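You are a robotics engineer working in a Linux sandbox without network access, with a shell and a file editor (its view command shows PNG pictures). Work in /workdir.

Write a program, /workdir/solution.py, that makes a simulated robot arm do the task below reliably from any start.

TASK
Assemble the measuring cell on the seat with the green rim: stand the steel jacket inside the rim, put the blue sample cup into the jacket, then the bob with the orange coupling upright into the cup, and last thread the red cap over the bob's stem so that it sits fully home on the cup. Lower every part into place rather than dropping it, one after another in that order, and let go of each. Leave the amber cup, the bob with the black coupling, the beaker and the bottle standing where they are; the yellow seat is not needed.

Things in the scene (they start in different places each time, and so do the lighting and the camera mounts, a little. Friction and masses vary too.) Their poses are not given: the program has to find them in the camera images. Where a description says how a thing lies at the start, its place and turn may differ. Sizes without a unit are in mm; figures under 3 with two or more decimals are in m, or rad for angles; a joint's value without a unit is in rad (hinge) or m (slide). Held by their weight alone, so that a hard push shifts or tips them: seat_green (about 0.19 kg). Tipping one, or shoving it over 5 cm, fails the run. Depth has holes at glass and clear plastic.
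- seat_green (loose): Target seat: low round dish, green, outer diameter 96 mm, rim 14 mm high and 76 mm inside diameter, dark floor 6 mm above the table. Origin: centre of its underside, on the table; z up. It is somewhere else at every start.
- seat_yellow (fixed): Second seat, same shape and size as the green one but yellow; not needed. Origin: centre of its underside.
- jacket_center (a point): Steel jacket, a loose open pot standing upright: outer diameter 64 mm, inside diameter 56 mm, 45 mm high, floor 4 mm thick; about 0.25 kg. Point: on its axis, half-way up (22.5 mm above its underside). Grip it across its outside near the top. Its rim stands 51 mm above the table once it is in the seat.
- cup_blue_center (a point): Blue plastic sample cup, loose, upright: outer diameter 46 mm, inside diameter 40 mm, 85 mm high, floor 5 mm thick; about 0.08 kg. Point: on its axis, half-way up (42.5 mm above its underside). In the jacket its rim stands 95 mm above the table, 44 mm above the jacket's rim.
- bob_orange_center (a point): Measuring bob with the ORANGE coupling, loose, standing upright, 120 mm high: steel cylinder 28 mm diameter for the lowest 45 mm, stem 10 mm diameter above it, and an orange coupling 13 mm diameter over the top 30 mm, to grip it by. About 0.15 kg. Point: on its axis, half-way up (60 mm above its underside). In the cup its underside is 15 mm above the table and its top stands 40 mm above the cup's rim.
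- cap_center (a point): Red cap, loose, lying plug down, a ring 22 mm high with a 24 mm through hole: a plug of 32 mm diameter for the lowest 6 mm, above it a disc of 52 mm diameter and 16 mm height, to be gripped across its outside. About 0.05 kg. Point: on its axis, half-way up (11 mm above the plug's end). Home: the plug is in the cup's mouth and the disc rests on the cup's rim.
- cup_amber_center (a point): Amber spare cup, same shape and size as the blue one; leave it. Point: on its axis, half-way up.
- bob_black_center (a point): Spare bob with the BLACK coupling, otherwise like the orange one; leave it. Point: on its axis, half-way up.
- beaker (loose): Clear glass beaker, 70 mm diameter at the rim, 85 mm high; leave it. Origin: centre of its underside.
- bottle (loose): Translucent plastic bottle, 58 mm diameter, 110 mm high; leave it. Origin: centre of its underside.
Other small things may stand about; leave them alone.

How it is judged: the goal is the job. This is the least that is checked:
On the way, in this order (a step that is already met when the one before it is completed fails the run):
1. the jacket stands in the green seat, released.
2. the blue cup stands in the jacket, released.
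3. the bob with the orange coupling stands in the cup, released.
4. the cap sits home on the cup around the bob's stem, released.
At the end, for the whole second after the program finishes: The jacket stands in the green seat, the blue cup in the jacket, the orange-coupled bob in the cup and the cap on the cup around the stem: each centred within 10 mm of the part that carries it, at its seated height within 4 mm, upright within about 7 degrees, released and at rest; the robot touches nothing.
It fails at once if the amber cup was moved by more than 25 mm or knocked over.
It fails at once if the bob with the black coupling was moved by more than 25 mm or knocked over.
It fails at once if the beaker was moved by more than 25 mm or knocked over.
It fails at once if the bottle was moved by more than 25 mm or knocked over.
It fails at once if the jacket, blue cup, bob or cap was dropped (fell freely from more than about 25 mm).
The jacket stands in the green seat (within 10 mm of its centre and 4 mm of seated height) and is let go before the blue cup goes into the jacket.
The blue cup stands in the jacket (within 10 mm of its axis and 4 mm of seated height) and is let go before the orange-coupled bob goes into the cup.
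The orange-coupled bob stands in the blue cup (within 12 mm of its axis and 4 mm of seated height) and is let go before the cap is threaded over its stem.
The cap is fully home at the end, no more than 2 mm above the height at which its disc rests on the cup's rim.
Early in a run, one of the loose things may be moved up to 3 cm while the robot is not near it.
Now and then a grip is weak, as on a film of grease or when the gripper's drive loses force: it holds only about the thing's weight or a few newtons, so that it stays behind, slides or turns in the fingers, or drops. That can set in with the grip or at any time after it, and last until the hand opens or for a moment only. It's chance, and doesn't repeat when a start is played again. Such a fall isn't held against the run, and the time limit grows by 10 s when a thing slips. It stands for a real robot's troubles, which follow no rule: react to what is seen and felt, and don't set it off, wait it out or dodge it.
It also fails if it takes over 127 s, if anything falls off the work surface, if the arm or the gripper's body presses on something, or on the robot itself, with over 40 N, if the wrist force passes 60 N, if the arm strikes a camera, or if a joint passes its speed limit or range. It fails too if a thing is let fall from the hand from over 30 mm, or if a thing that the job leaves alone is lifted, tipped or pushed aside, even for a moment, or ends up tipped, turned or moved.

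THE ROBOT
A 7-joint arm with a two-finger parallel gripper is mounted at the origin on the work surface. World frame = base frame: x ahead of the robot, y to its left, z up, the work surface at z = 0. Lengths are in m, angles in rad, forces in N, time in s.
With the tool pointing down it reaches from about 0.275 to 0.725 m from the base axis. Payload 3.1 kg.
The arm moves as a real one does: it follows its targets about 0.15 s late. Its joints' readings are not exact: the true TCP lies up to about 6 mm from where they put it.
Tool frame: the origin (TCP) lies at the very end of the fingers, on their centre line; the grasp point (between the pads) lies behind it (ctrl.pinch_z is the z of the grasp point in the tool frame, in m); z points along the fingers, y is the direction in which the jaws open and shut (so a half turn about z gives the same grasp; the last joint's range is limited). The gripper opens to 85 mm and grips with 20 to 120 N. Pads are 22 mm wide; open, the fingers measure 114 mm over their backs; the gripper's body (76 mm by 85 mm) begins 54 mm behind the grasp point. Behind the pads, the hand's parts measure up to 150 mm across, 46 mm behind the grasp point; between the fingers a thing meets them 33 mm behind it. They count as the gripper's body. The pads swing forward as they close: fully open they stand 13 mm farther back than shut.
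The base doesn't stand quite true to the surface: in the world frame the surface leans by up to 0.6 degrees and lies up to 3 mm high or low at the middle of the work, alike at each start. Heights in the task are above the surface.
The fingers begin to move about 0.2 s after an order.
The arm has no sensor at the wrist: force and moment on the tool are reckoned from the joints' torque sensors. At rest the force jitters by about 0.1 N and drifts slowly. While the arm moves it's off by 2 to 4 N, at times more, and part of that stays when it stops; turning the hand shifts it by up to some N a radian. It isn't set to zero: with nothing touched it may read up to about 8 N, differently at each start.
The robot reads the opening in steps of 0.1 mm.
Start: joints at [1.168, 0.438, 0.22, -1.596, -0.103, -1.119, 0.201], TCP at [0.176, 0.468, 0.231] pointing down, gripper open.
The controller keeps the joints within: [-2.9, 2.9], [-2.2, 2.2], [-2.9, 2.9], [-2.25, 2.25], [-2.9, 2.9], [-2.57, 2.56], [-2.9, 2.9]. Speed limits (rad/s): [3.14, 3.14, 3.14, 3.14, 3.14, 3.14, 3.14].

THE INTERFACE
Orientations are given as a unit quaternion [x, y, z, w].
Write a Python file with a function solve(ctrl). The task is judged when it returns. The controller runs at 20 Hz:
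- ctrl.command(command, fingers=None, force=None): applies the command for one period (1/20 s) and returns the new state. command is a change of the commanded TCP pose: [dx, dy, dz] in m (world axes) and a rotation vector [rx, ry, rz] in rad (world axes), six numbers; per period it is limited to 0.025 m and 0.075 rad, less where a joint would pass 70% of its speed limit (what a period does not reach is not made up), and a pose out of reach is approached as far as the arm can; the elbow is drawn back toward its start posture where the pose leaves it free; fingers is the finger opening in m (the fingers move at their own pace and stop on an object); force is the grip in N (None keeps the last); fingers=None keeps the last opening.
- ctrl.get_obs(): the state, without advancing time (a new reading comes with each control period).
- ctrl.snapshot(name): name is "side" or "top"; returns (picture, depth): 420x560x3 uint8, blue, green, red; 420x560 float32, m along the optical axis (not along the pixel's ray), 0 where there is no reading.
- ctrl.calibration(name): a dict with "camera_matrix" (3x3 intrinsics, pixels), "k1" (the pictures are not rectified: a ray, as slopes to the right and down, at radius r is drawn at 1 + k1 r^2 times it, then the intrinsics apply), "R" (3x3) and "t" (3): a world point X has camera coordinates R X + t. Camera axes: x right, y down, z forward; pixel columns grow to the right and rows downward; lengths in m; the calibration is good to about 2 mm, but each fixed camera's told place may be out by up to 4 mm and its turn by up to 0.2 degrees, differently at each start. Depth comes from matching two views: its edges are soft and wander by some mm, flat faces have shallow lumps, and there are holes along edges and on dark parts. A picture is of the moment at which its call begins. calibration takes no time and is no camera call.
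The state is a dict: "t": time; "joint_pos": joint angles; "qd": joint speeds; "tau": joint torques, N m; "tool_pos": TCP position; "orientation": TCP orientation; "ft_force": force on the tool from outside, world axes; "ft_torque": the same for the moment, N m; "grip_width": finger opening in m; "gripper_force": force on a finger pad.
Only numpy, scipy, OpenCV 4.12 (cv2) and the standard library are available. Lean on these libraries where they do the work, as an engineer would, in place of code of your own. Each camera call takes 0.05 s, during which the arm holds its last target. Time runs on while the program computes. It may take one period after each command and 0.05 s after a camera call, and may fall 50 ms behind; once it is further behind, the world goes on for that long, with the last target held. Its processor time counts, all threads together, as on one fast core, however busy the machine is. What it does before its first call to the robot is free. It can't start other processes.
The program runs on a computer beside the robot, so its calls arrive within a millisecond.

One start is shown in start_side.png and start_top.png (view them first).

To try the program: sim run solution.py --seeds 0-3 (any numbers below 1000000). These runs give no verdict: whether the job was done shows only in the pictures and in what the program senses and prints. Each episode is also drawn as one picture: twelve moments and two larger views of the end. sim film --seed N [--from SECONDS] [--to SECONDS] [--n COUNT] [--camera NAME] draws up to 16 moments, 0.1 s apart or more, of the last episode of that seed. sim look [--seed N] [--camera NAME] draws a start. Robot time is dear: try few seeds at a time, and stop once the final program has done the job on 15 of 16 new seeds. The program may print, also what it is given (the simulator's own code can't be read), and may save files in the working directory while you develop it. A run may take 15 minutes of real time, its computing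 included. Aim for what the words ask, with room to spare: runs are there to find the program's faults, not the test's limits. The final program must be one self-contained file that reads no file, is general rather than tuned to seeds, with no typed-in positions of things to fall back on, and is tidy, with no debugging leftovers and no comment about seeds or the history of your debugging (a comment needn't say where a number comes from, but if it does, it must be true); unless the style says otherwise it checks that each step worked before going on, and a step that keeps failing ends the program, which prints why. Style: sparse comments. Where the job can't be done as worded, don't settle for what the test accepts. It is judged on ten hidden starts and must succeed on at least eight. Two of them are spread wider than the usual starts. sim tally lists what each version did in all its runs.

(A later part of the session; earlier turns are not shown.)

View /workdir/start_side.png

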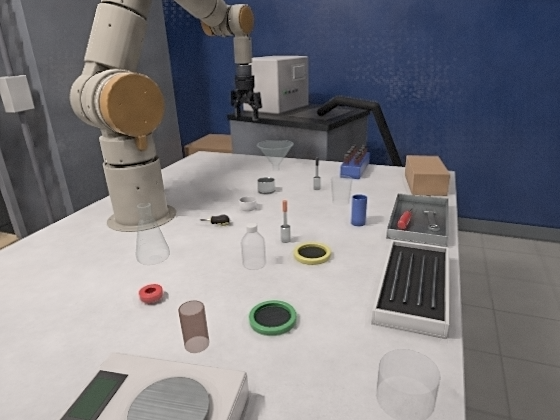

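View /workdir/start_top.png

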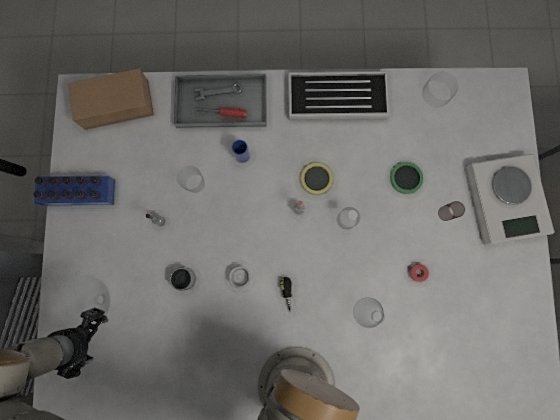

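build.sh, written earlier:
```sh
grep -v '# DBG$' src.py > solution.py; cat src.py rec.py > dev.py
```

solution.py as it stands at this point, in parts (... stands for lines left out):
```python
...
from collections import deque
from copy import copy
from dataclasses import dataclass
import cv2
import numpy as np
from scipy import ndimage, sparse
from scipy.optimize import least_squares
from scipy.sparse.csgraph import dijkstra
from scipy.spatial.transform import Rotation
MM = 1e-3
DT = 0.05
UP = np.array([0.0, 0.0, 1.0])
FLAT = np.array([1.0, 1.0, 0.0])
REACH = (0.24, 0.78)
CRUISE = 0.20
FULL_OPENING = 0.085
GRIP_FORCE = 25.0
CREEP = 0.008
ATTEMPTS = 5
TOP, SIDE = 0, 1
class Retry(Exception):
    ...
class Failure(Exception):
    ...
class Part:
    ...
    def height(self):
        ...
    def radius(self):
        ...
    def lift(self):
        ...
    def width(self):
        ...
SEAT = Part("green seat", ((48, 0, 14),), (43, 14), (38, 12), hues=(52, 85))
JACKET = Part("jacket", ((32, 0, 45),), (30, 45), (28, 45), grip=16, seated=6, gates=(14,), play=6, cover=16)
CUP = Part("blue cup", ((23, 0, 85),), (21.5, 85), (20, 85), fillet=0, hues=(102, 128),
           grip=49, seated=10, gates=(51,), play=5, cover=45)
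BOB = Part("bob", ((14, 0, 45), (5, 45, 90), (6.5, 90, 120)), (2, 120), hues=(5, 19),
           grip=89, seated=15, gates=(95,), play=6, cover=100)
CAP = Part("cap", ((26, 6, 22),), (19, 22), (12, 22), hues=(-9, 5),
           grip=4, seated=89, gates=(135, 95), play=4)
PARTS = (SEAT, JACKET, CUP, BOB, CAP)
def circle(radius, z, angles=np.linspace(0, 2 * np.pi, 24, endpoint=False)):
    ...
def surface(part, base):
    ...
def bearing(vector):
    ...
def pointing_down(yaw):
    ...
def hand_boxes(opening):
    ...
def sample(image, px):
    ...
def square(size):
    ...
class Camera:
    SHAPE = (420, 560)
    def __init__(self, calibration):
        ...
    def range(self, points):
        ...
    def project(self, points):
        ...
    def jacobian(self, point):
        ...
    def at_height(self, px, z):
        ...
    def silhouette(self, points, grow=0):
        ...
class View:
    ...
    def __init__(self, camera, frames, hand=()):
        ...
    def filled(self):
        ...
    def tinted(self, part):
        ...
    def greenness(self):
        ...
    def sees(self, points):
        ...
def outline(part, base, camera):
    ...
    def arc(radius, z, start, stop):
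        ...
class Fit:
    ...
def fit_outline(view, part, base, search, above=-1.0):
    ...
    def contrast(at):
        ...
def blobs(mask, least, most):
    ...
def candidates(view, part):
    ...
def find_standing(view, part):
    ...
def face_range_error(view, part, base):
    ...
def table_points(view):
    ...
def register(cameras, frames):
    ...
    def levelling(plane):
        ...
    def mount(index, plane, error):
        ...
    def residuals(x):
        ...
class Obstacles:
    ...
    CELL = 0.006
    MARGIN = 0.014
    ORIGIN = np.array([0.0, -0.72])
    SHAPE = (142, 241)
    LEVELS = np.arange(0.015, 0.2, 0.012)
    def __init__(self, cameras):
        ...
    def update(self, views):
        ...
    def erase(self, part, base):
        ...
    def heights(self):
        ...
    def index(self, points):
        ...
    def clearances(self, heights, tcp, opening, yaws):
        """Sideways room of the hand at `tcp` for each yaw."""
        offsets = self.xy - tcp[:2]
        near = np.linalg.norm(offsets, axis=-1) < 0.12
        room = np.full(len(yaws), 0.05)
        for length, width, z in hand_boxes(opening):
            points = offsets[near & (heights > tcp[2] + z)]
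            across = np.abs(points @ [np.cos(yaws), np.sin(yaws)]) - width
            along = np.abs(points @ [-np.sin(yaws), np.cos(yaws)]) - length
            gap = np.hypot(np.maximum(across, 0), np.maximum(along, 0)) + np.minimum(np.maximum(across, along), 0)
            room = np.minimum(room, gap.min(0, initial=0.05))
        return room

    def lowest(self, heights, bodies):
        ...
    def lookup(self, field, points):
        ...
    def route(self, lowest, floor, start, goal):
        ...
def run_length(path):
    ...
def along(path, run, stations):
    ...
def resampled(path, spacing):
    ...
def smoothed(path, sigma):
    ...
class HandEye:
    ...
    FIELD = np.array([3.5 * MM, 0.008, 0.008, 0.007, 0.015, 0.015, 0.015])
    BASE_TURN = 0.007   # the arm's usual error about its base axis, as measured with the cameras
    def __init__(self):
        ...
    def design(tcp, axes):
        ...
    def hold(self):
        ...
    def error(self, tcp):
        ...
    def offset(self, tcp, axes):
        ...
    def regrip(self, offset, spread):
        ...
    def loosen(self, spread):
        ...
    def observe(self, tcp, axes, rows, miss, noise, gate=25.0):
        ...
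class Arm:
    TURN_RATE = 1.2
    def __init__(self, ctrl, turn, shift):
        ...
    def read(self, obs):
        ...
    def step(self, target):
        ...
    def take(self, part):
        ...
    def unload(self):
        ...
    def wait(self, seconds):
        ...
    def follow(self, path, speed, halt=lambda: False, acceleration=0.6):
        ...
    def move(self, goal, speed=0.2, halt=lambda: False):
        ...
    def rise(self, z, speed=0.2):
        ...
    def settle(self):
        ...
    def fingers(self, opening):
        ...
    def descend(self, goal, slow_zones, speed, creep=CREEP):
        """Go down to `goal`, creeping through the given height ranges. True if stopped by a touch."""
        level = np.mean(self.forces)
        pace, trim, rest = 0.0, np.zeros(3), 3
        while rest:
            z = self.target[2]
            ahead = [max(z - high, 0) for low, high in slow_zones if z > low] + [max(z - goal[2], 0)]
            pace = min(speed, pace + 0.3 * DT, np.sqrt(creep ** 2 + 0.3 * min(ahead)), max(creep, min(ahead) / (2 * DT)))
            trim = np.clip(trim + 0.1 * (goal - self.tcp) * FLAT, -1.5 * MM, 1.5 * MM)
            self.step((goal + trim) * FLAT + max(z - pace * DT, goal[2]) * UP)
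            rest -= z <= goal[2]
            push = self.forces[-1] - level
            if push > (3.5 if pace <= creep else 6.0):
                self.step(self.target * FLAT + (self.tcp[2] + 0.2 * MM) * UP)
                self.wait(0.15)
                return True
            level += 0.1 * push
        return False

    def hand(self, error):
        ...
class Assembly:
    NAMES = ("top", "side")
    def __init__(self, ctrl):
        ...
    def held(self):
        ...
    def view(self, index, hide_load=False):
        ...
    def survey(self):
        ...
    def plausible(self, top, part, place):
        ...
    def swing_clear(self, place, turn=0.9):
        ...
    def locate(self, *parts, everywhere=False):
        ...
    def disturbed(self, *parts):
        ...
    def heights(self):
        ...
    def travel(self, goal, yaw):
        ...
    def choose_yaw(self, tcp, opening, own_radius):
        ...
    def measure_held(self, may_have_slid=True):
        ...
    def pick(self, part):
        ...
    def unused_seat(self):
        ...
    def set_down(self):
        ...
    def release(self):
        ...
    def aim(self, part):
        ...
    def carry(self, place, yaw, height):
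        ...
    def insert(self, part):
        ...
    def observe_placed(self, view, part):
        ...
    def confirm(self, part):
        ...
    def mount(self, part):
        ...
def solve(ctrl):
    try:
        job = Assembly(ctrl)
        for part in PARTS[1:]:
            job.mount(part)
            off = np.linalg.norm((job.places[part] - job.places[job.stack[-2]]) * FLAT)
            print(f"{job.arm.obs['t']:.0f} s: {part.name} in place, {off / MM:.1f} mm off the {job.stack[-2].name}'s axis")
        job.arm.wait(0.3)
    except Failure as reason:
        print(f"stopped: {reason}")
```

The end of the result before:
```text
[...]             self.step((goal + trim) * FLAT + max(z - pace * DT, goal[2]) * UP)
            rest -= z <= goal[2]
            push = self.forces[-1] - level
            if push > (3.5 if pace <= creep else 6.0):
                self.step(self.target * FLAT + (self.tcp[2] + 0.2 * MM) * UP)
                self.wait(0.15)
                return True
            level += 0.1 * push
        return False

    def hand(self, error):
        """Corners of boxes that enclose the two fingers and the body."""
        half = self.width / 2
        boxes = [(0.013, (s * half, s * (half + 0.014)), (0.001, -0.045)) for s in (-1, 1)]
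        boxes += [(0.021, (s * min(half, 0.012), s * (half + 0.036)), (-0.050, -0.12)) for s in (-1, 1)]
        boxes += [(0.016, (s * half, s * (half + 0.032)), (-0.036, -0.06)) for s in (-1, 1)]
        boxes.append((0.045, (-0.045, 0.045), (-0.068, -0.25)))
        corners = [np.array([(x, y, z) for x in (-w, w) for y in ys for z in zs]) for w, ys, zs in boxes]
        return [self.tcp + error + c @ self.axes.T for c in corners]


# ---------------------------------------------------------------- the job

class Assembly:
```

```bash
cd /workdir; python3 - <<'E'
s=open('src.py').read()
def rep(a,b):
    global s
    assert s.count(a)==1,a
    s=s.replace(a,b)
rep("""            ahead = [max(z - high, 0) for low, high in slow_zones if z > low] + [max(z - goal[2], 0)]
            pace = min(speed, pace + 0.3 * DT, np.sqrt(creep ** 2 + 0.3 * min(ahead)), max(creep, min(ahead) / (2 * DT)))
""","""            free = max(0, z - max([goal[2]] + [high for low, high in slow_zones if z > low]))
            pace = min(speed, pace + 0.3 * DT, np.sqrt(creep ** 2 + 0.3 * free), max(creep, free / (2 * DT)))
""")
rep("""            print(f"{job.arm.obs['t']:.0f} s: {part.name} in place, {off / MM:.1f} mm off the {job.stack[-2].name}'s axis")""","""            print(f"{job.arm.obs['t']:.0f} s: {part.name} in place, {off / MM:.1f} mm off centre")""")
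rep("along = np.abs(points @ [-np.sin","beyond = np.abs(points @ [-np.sin")
rep("np.maximum(along, 0)) + np.minimum(np.maximum(across, along), 0)","np.maximum(beyond, 0)) + np.minimum(np.maximum(across, beyond), 0)")
open('src.py','w').write(s)
E
sh build.sh; grep -n 'print\|DBG' solution.py; sim run solution.py --seeds 200-207 | tee f1.txt
```

```text
889:            print("something on the table has moved; looking again")
915:            print(f"the {part.name} stopped {short / MM:.0f} mm short of its seat")
964:                print(f"{trouble}; looking again")
969:                print(f"the {part.name} is not seen in its place")
979:            print(f"{job.arm.obs['t']:.0f} s: {part.name} in place, {off / MM:.1f} mm off centre")
982:        print(f"stopped: {reason}")
seed 200: ran (89.28 s, 0.23 s of it while the program computed)
  peaks (forces smoothed over 0.04 s; joint_speed as a share of its limit): {'wrist_N': 10.88, 'joint_speed': 0.58}
  printed:
    something on the table has moved; looking again
    the grip on the jacket is weak; looking again
    35 s: jacket in place, 0.5 mm off centre
    52 s: blue cup in place, 0.5 mm off centre
    69 s: bob in place, 0.3 mm off centre
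    88 s: cap in place, 0.6 mm off centre
seed 201: ran (92.22 s, 0.17 s of it while the program computed)
  peaks (forces smoothed over 0.04 s; joint_speed as a share of its limit): {'wrist_N': 14.63, 'joint_speed': 0.41}
  printed:
    something on the table has moved; looking again
    27 s: jacket in place, 0.5 mm off centre
    44 s: blue cup in place, 0.8 mm off centre
    60 s: bob in place, 0.8 mm off centre
    the grip on the cap is weak; looking again
    91 s: cap in place, 0.3 mm off centre
seed 202: ran (105.37 s, 0.17 s of it while the program computed)
  peaks (forces smoothed over 0.04 s; joint_speed as a share of its limit): {'wrist_N': 19.99, 'joint_speed': 0.33}
  printed:
    something on the table has moved; looking again
    the grip on the jacket went weak; looking again
    the grip on the jacket is weak; looking again
    50 s: jacket in place, 0.8 mm off centre
    68 s: blue cup in place, 0.7 mm off centre
    87 s: bob in place, 1.0 mm off centre
    104 s: cap in place, 1.4 mm off centre
seed 203: ran (76.58 s, 0.13 s of it while the program computed)
  peaks (forces smoothed over 0.04 s; joint_speed as a share of its limit): {'wrist_N': 32.7, 'joint_speed': 0.39}
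  printed:
    something on the table has moved; looking again
    23 s: jacket in place, 0.4 mm off centre
    40 s: blue cup in place, 1.0 mm off centre
    57 s: bob in place, 1.2 mm off centre
    75 s: cap in place, 0.3 mm off centre
seed 204: ran (93.86 s, 0.21 s of it while the program computed)
  peaks (forces smoothed over 0.04 s; joint_speed as a share of its limit): {'wrist_N': 13.32, 'joint_speed': 0.48}
  printed:
    16 s: jacket in place, 1.3 mm off centre
    33 s: blue cup in place, 1.2 mm off centre
    the grip on the bob is weak; looking again
    the grip on the bob is weak; looking again
    72 s: bob in place, 0.1 mm off centre
    92 s: cap in place, 0.4 mm off centre
seed 205: ran (79.58 s, 0.23 s of it while the program computed)
  peaks (forces smoothed over 0.04 s; joint_speed as a share of its limit): {'wrist_N': 11.51, 'joint_speed': 0.35}
  printed:
    something on the table has moved; looking again
    23 s: jacket in place, 1.8 mm off centre
    41 s: blue cup in place, 0.6 mm off centre
    60 s: bob in place, 0.2 mm off centre
    78 s: cap in place, 0.7 mm off centre
seed 206: ran (87.88 s, 0.17 s of it while the program computed)
  peaks (forces smoothed over 0.04 s; joint_speed as a share of its limit): {'wrist_N': 15.07, 'joint_speed': 0.54}
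  printed:
    something on the table has moved; looking again
    24 s: jacket in place, 1.0 mm off centre
    the grip on the blue cup is weak; looking again
    52 s: blue cup in place, 0.4 mm off centre
    69 s: bob in place, 0.7 mm off centre
    86 s: cap in place, 0.1 mm off centre
seed 207: ran (86.12 s, 0.22 s of it while the program computed)
  peaks (forces smoothed over 0.04 s; joint_speed as a share of its limit): {'wrist_N': 19.39, 'joint_speed': 0.6}
  printed:
    something on the table has moved; looking again
    24 s: jacket in place, 0.9 mm off centre
    42 s: blue cup in place, 1.0 mm off centre
    65 s: bob in place, 0.6 mm off centre
    84 s: cap in place, 0.2 mm off centre
seed 200 drawn, picture: /workdir/pics/film_78_200.png
seed 201 drawn, picture: /workdir/pics/film_78_201.png
seed 202 drawn, picture: /workdir/pics/film_78_202.png
seed 203 drawn, picture: /workdir/pics/film_78_203.png
seed 204 drawn, picture: /workdir/pics/film_78_204.png
seed 205 drawn, picture: /workdir/pics/film_78_205.png
seed 206 drawn, picture: /workdir/pics/film_78_206.png
seed 207 drawn, picture: /workdir/pics/film_78_207.png
8 run
```

```bash
cd /workdir; sim run solution.py --seeds 208-215 | tee f2.txt | grep -v 'drawn\|printed'; cat > m.py <<'E'
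import cv2,numpy as np,glob,sys
def g(k):
    im=cv2.imread(sorted(glob.glob(f'pics/film_*_{k}.png'))[-1]);a=cv2.resize(im[:225,:300],(600,450));b=im[675:,600:]
    o=np.hstack([a[130:,90:540],b[130:,90:540]]).copy();cv2.putText(o,str(k),(5,25),0,.8,(0,255,255),2);return o
for n,r in(('a',200),('b',208)):cv2.imwrite(f'pics/m{n}.png',np.vstack([np.hstack([g(k),g(k+1)]) for k in range(r,r+8,2)]))
E
python3 m.py
```

View /workdir/pics/ma.png

View /workdir/pics/mb.png

```text
seed 208: ran (90.43 s, 0.18 s of it while the program computed)
  peaks (forces smoothed over 0.04 s; joint_speed as a share of its limit): {'wrist_N': 11.68, 'joint_speed': 0.47}
    something on the table has moved; looking again
    27 s: jacket in place, 0.6 mm off centre
    the grip on the blue cup is weak; looking again
    54 s: blue cup in place, 1.1 mm off centre
    72 s: bob in place, 0.1 mm off centre
    89 s: cap in place, 1.1 mm off centre
seed 209: ran (82.08 s, 0.23 s of it while the program computed)
  peaks (forces smoothed over 0.04 s; joint_speed as a share of its limit): {'wrist_N': 16.59, 'joint_speed': 0.61}
    something on the table has moved; looking again
    26 s: jacket in place, 2.0 mm off centre
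    43 s: blue cup in place, 1.0 mm off centre
    63 s: bob in place, 0.6 mm off centre
    80 s: cap in place, 0.4 mm off centre
seed 210: ran (82.02 s, 0.12 s of it while the program computed)
  peaks (forces smoothed over 0.04 s; joint_speed as a share of its limit): {'wrist_N': 11.59, 'joint_speed': 0.31}
    something on the table has moved; looking again
    the grip on the jacket is weak; looking again
    32 s: jacket in place, 1.2 mm off centre
    47 s: blue cup in place, 0.4 mm off centre
    64 s: bob in place, 0.4 mm off centre
    80 s: cap in place, 0.2 mm off centre
seed 211: ran (77.13 s, 0.12 s of it while the program computed)
  peaks (forces smoothed over 0.04 s; joint_speed as a share of its limit): {'wrist_N': 13.88, 'joint_speed': 0.41}
    something on the table has moved; looking again
    23 s: jacket in place, 0.2 mm off centre
    41 s: blue cup in place, 0.9 mm off centre
    58 s: bob in place, 0.5 mm off centre
    75 s: cap in place, 0.2 mm off centre
seed 212: ran (93.72 s, 0.12 s of it while the program computed)
  peaks (forces smoothed over 0.04 s; joint_speed as a share of its limit): {'wrist_N': 13.43, 'joint_speed': 0.41}
    16 s: jacket in place, 0.5 mm off centre
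    the grip on the blue cup went weak; looking again
    46 s: blue cup in place, 1.0 mm off centre
    62 s: bob in place, 0.1 mm off centre
    the grip on the cap is weak; looking again
    92 s: cap in place, 0.7 mm off centre
seed 213: ran (86.23 s, 0.23 s of it while the program computed)
  peaks (forces smoothed over 0.04 s; joint_speed as a share of its limit): {'wrist_N': 14.89, 'joint_speed': 0.54}
    something on the table has moved; looking again
    25 s: jacket in place, 1.9 mm off centre
    the grip on the blue cup is weak; looking again
    53 s: blue cup in place, 1.6 mm off centre
    69 s: bob in place, 0.1 mm off centre
    85 s: cap in place, 0.7 mm off centre
seed 214: ran (85.25 s, 0.2 s of it while the program computed)
  peaks (forces smoothed over 0.04 s; joint_speed as a share of its limit): {'wrist_N': 17.26, 'joint_speed': 0.37}
    something on the table has moved; looking again
    23 s: jacket in place, 0.7 mm off centre
    40 s: blue cup in place, 0.6 mm off centre
    61 s: bob in place, 0.8 mm off centre
    84 s: cap in place, 0.8 mm off centre
seed 215: ran (78.86 s, 0.16 s of it while the program computed)
  peaks (forces smoothed over 0.04 s; joint_speed as a share of its limit): {'wrist_N': 20.01, 'joint_speed': 0.43}
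    something on the table has moved; looking again
    27 s: jacket in place, 1.0 mm off centre
    43 s: blue cup in place, 0.4 mm off centre
    60 s: bob in place, 0.2 mm off centre
    77 s: cap in place, 0.8 mm off centre
8 run
```

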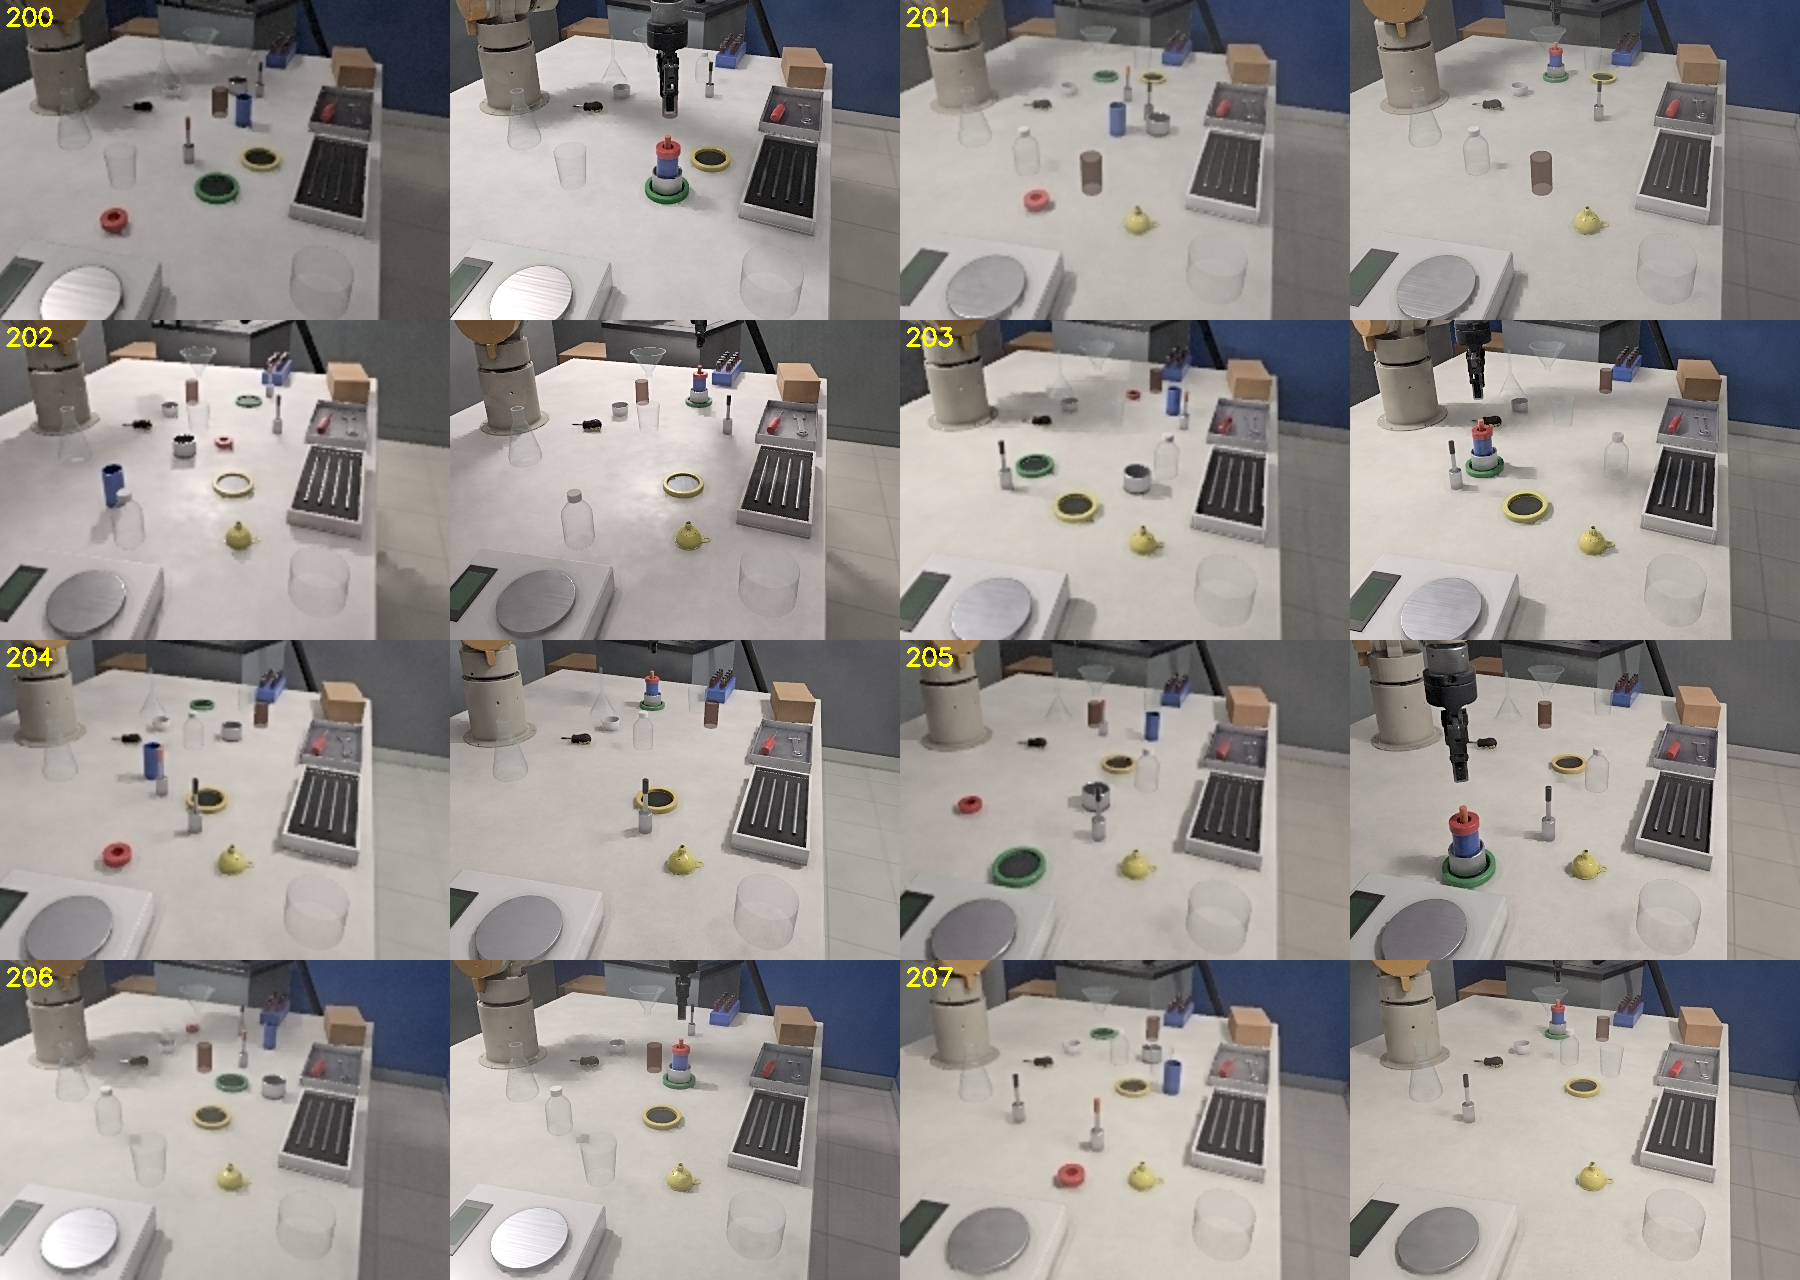

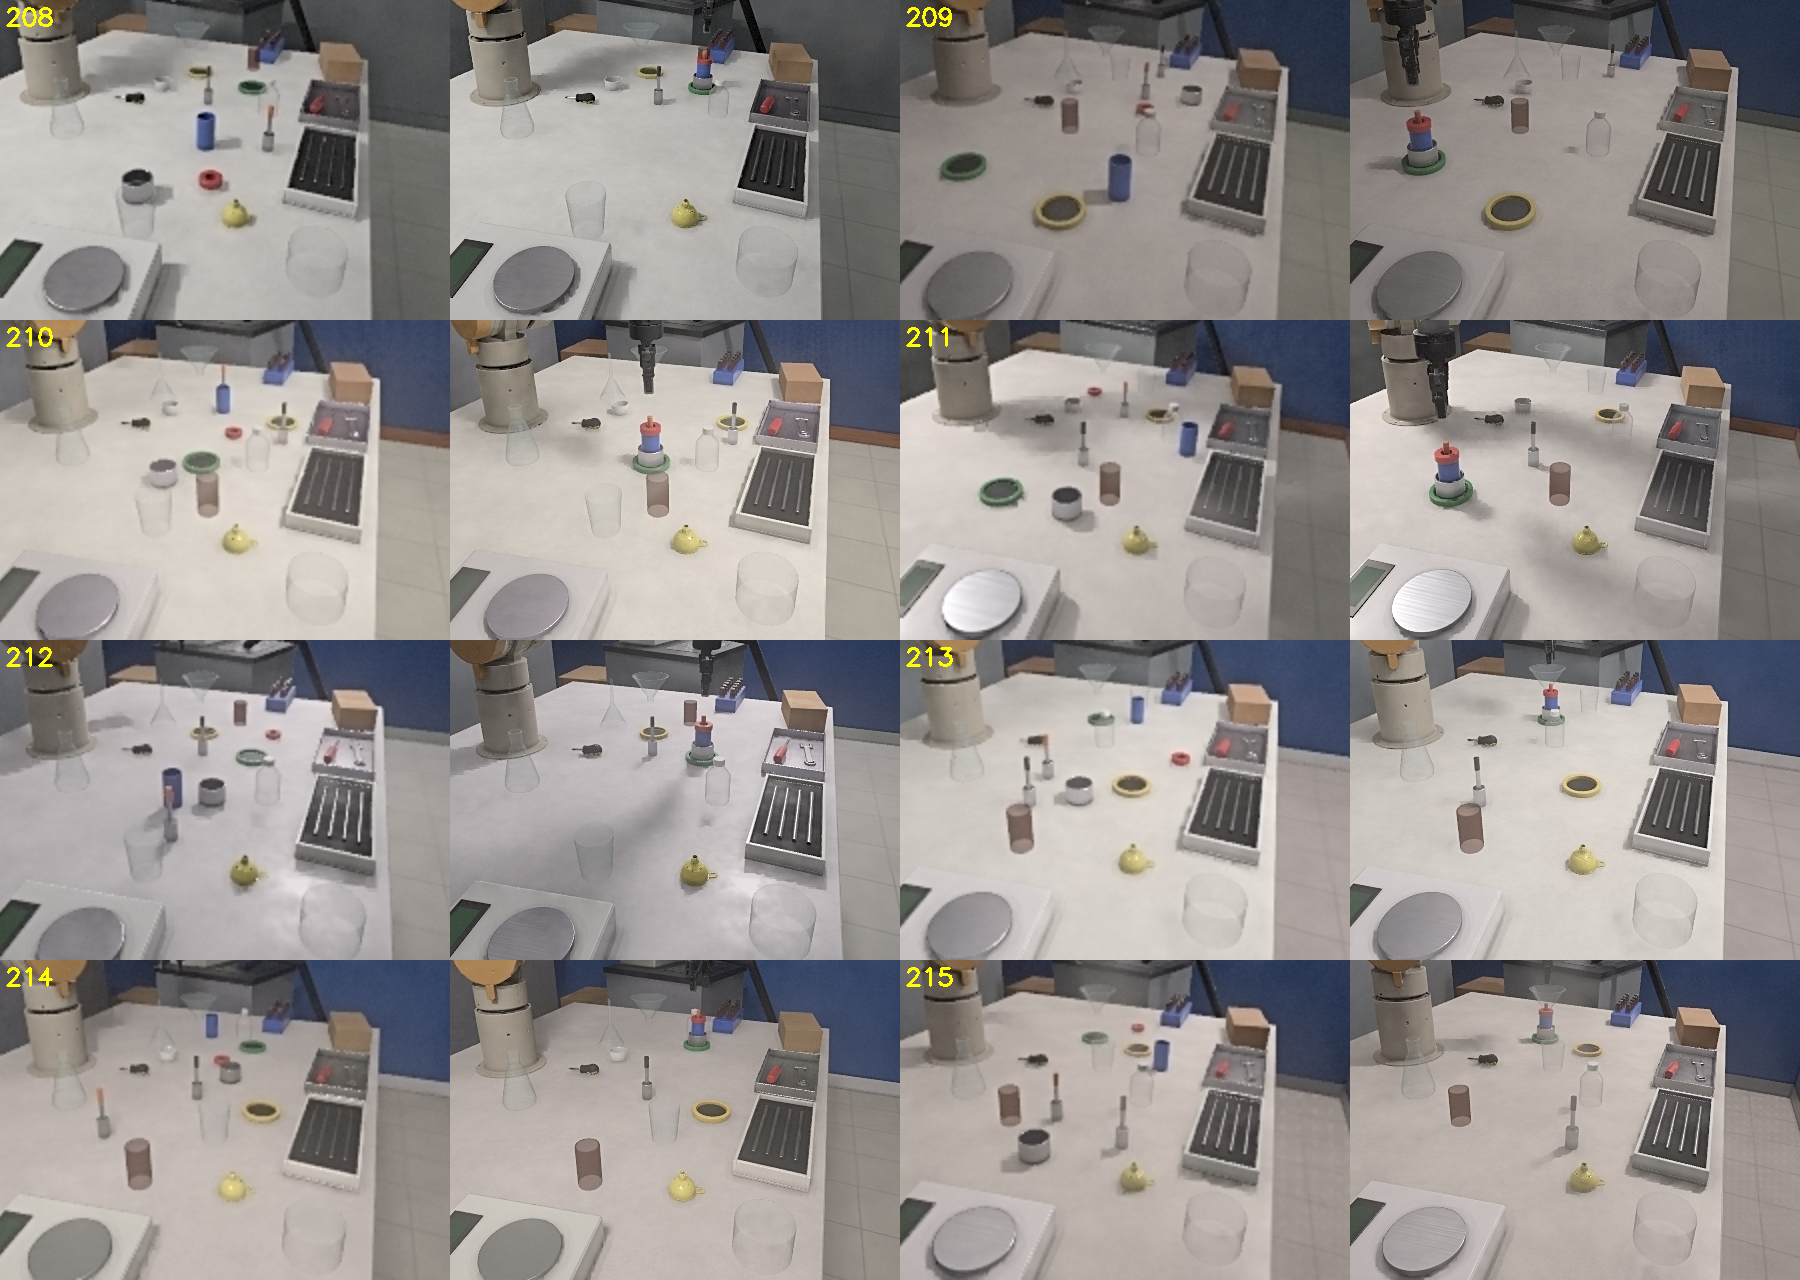

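```bash
cd /workdir; sim film --seed 208 --n 6 --camera top; sim tally | tail -30; wc -l solution.py; grep -c weak f1.txt f2.txt
```

```text
picture: /workdir/pics/part_1_208.png
version 1, cap.py: 8 runs, on seeds 0-7; peak wrist force 0 N, highest fall 0 mm, largest shift of a thing to be left alone 0 mm
version 2, exp.py: 3 runs, on seeds 0-2; peak wrist force 61 N, highest fall 0 mm, largest shift of a thing to be left alone 0 mm
version 3, dev.py: 3 runs, on seeds 0-2; peak wrist force 20 N, highest fall 0 mm, largest shift of a thing to be left alone 0 mm
version 4, dev.py: 4 runs, on seeds 0,3-5; peak wrist force 20 N, highest fall 0 mm, largest shift of a thing to be left alone 0 mm
version 5, dev_inj.py: 1 runs, on seeds 6; peak wrist force 24 N, highest fall 0 mm, largest shift of a thing to be left alone 0 mm
version 6, dev.py: 3 runs, on seeds 7-9; peak wrist force 21 N, highest fall 0 mm, largest shift of a thing to be left alone 0 mm
version 7, dev_inj.py: 1 runs, on seeds 10; peak wrist force 17 N, highest fall 0 mm, largest shift of a thing to be left alone 0 mm
version 8, dev.py: 3 runs, on seeds 11-13; peak wrist force 11 N, highest fall 0 mm, largest shift of a thing to be left alone 0 mm
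version 9, cap.py: 32 runs, on seeds 8-39; peak wrist force 0 N, highest fall 0 mm, largest shift of a thing to be left alone 0 mm
version 10, dev.py: 4 runs, on seeds 10,12,14-15; peak wrist force 19 N, highest fall 3 mm, largest shift of a thing to be left alone 0 mm
version 11, dev.py: 8 runs, on seeds 100-107; peak wrist force 46 N, highest fall 0 mm, largest shift of a thing to be left alone 0 mm
version 12, solution.py as it stands: 16 runs, on seeds 200-215; peak wrist force 33 N, highest fall 0 mm, largest shift of a thing to be left alone 0 mm
982 solution.py
f1.txt:7
f2.txt:5
```

View /workdir/pics/part_1_208.png

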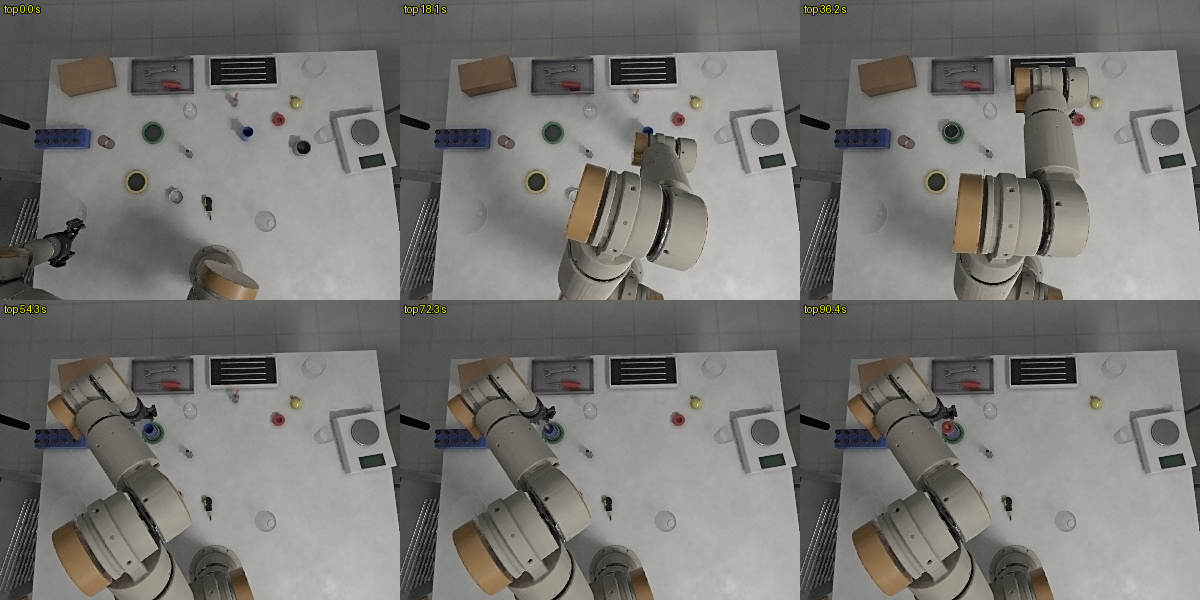

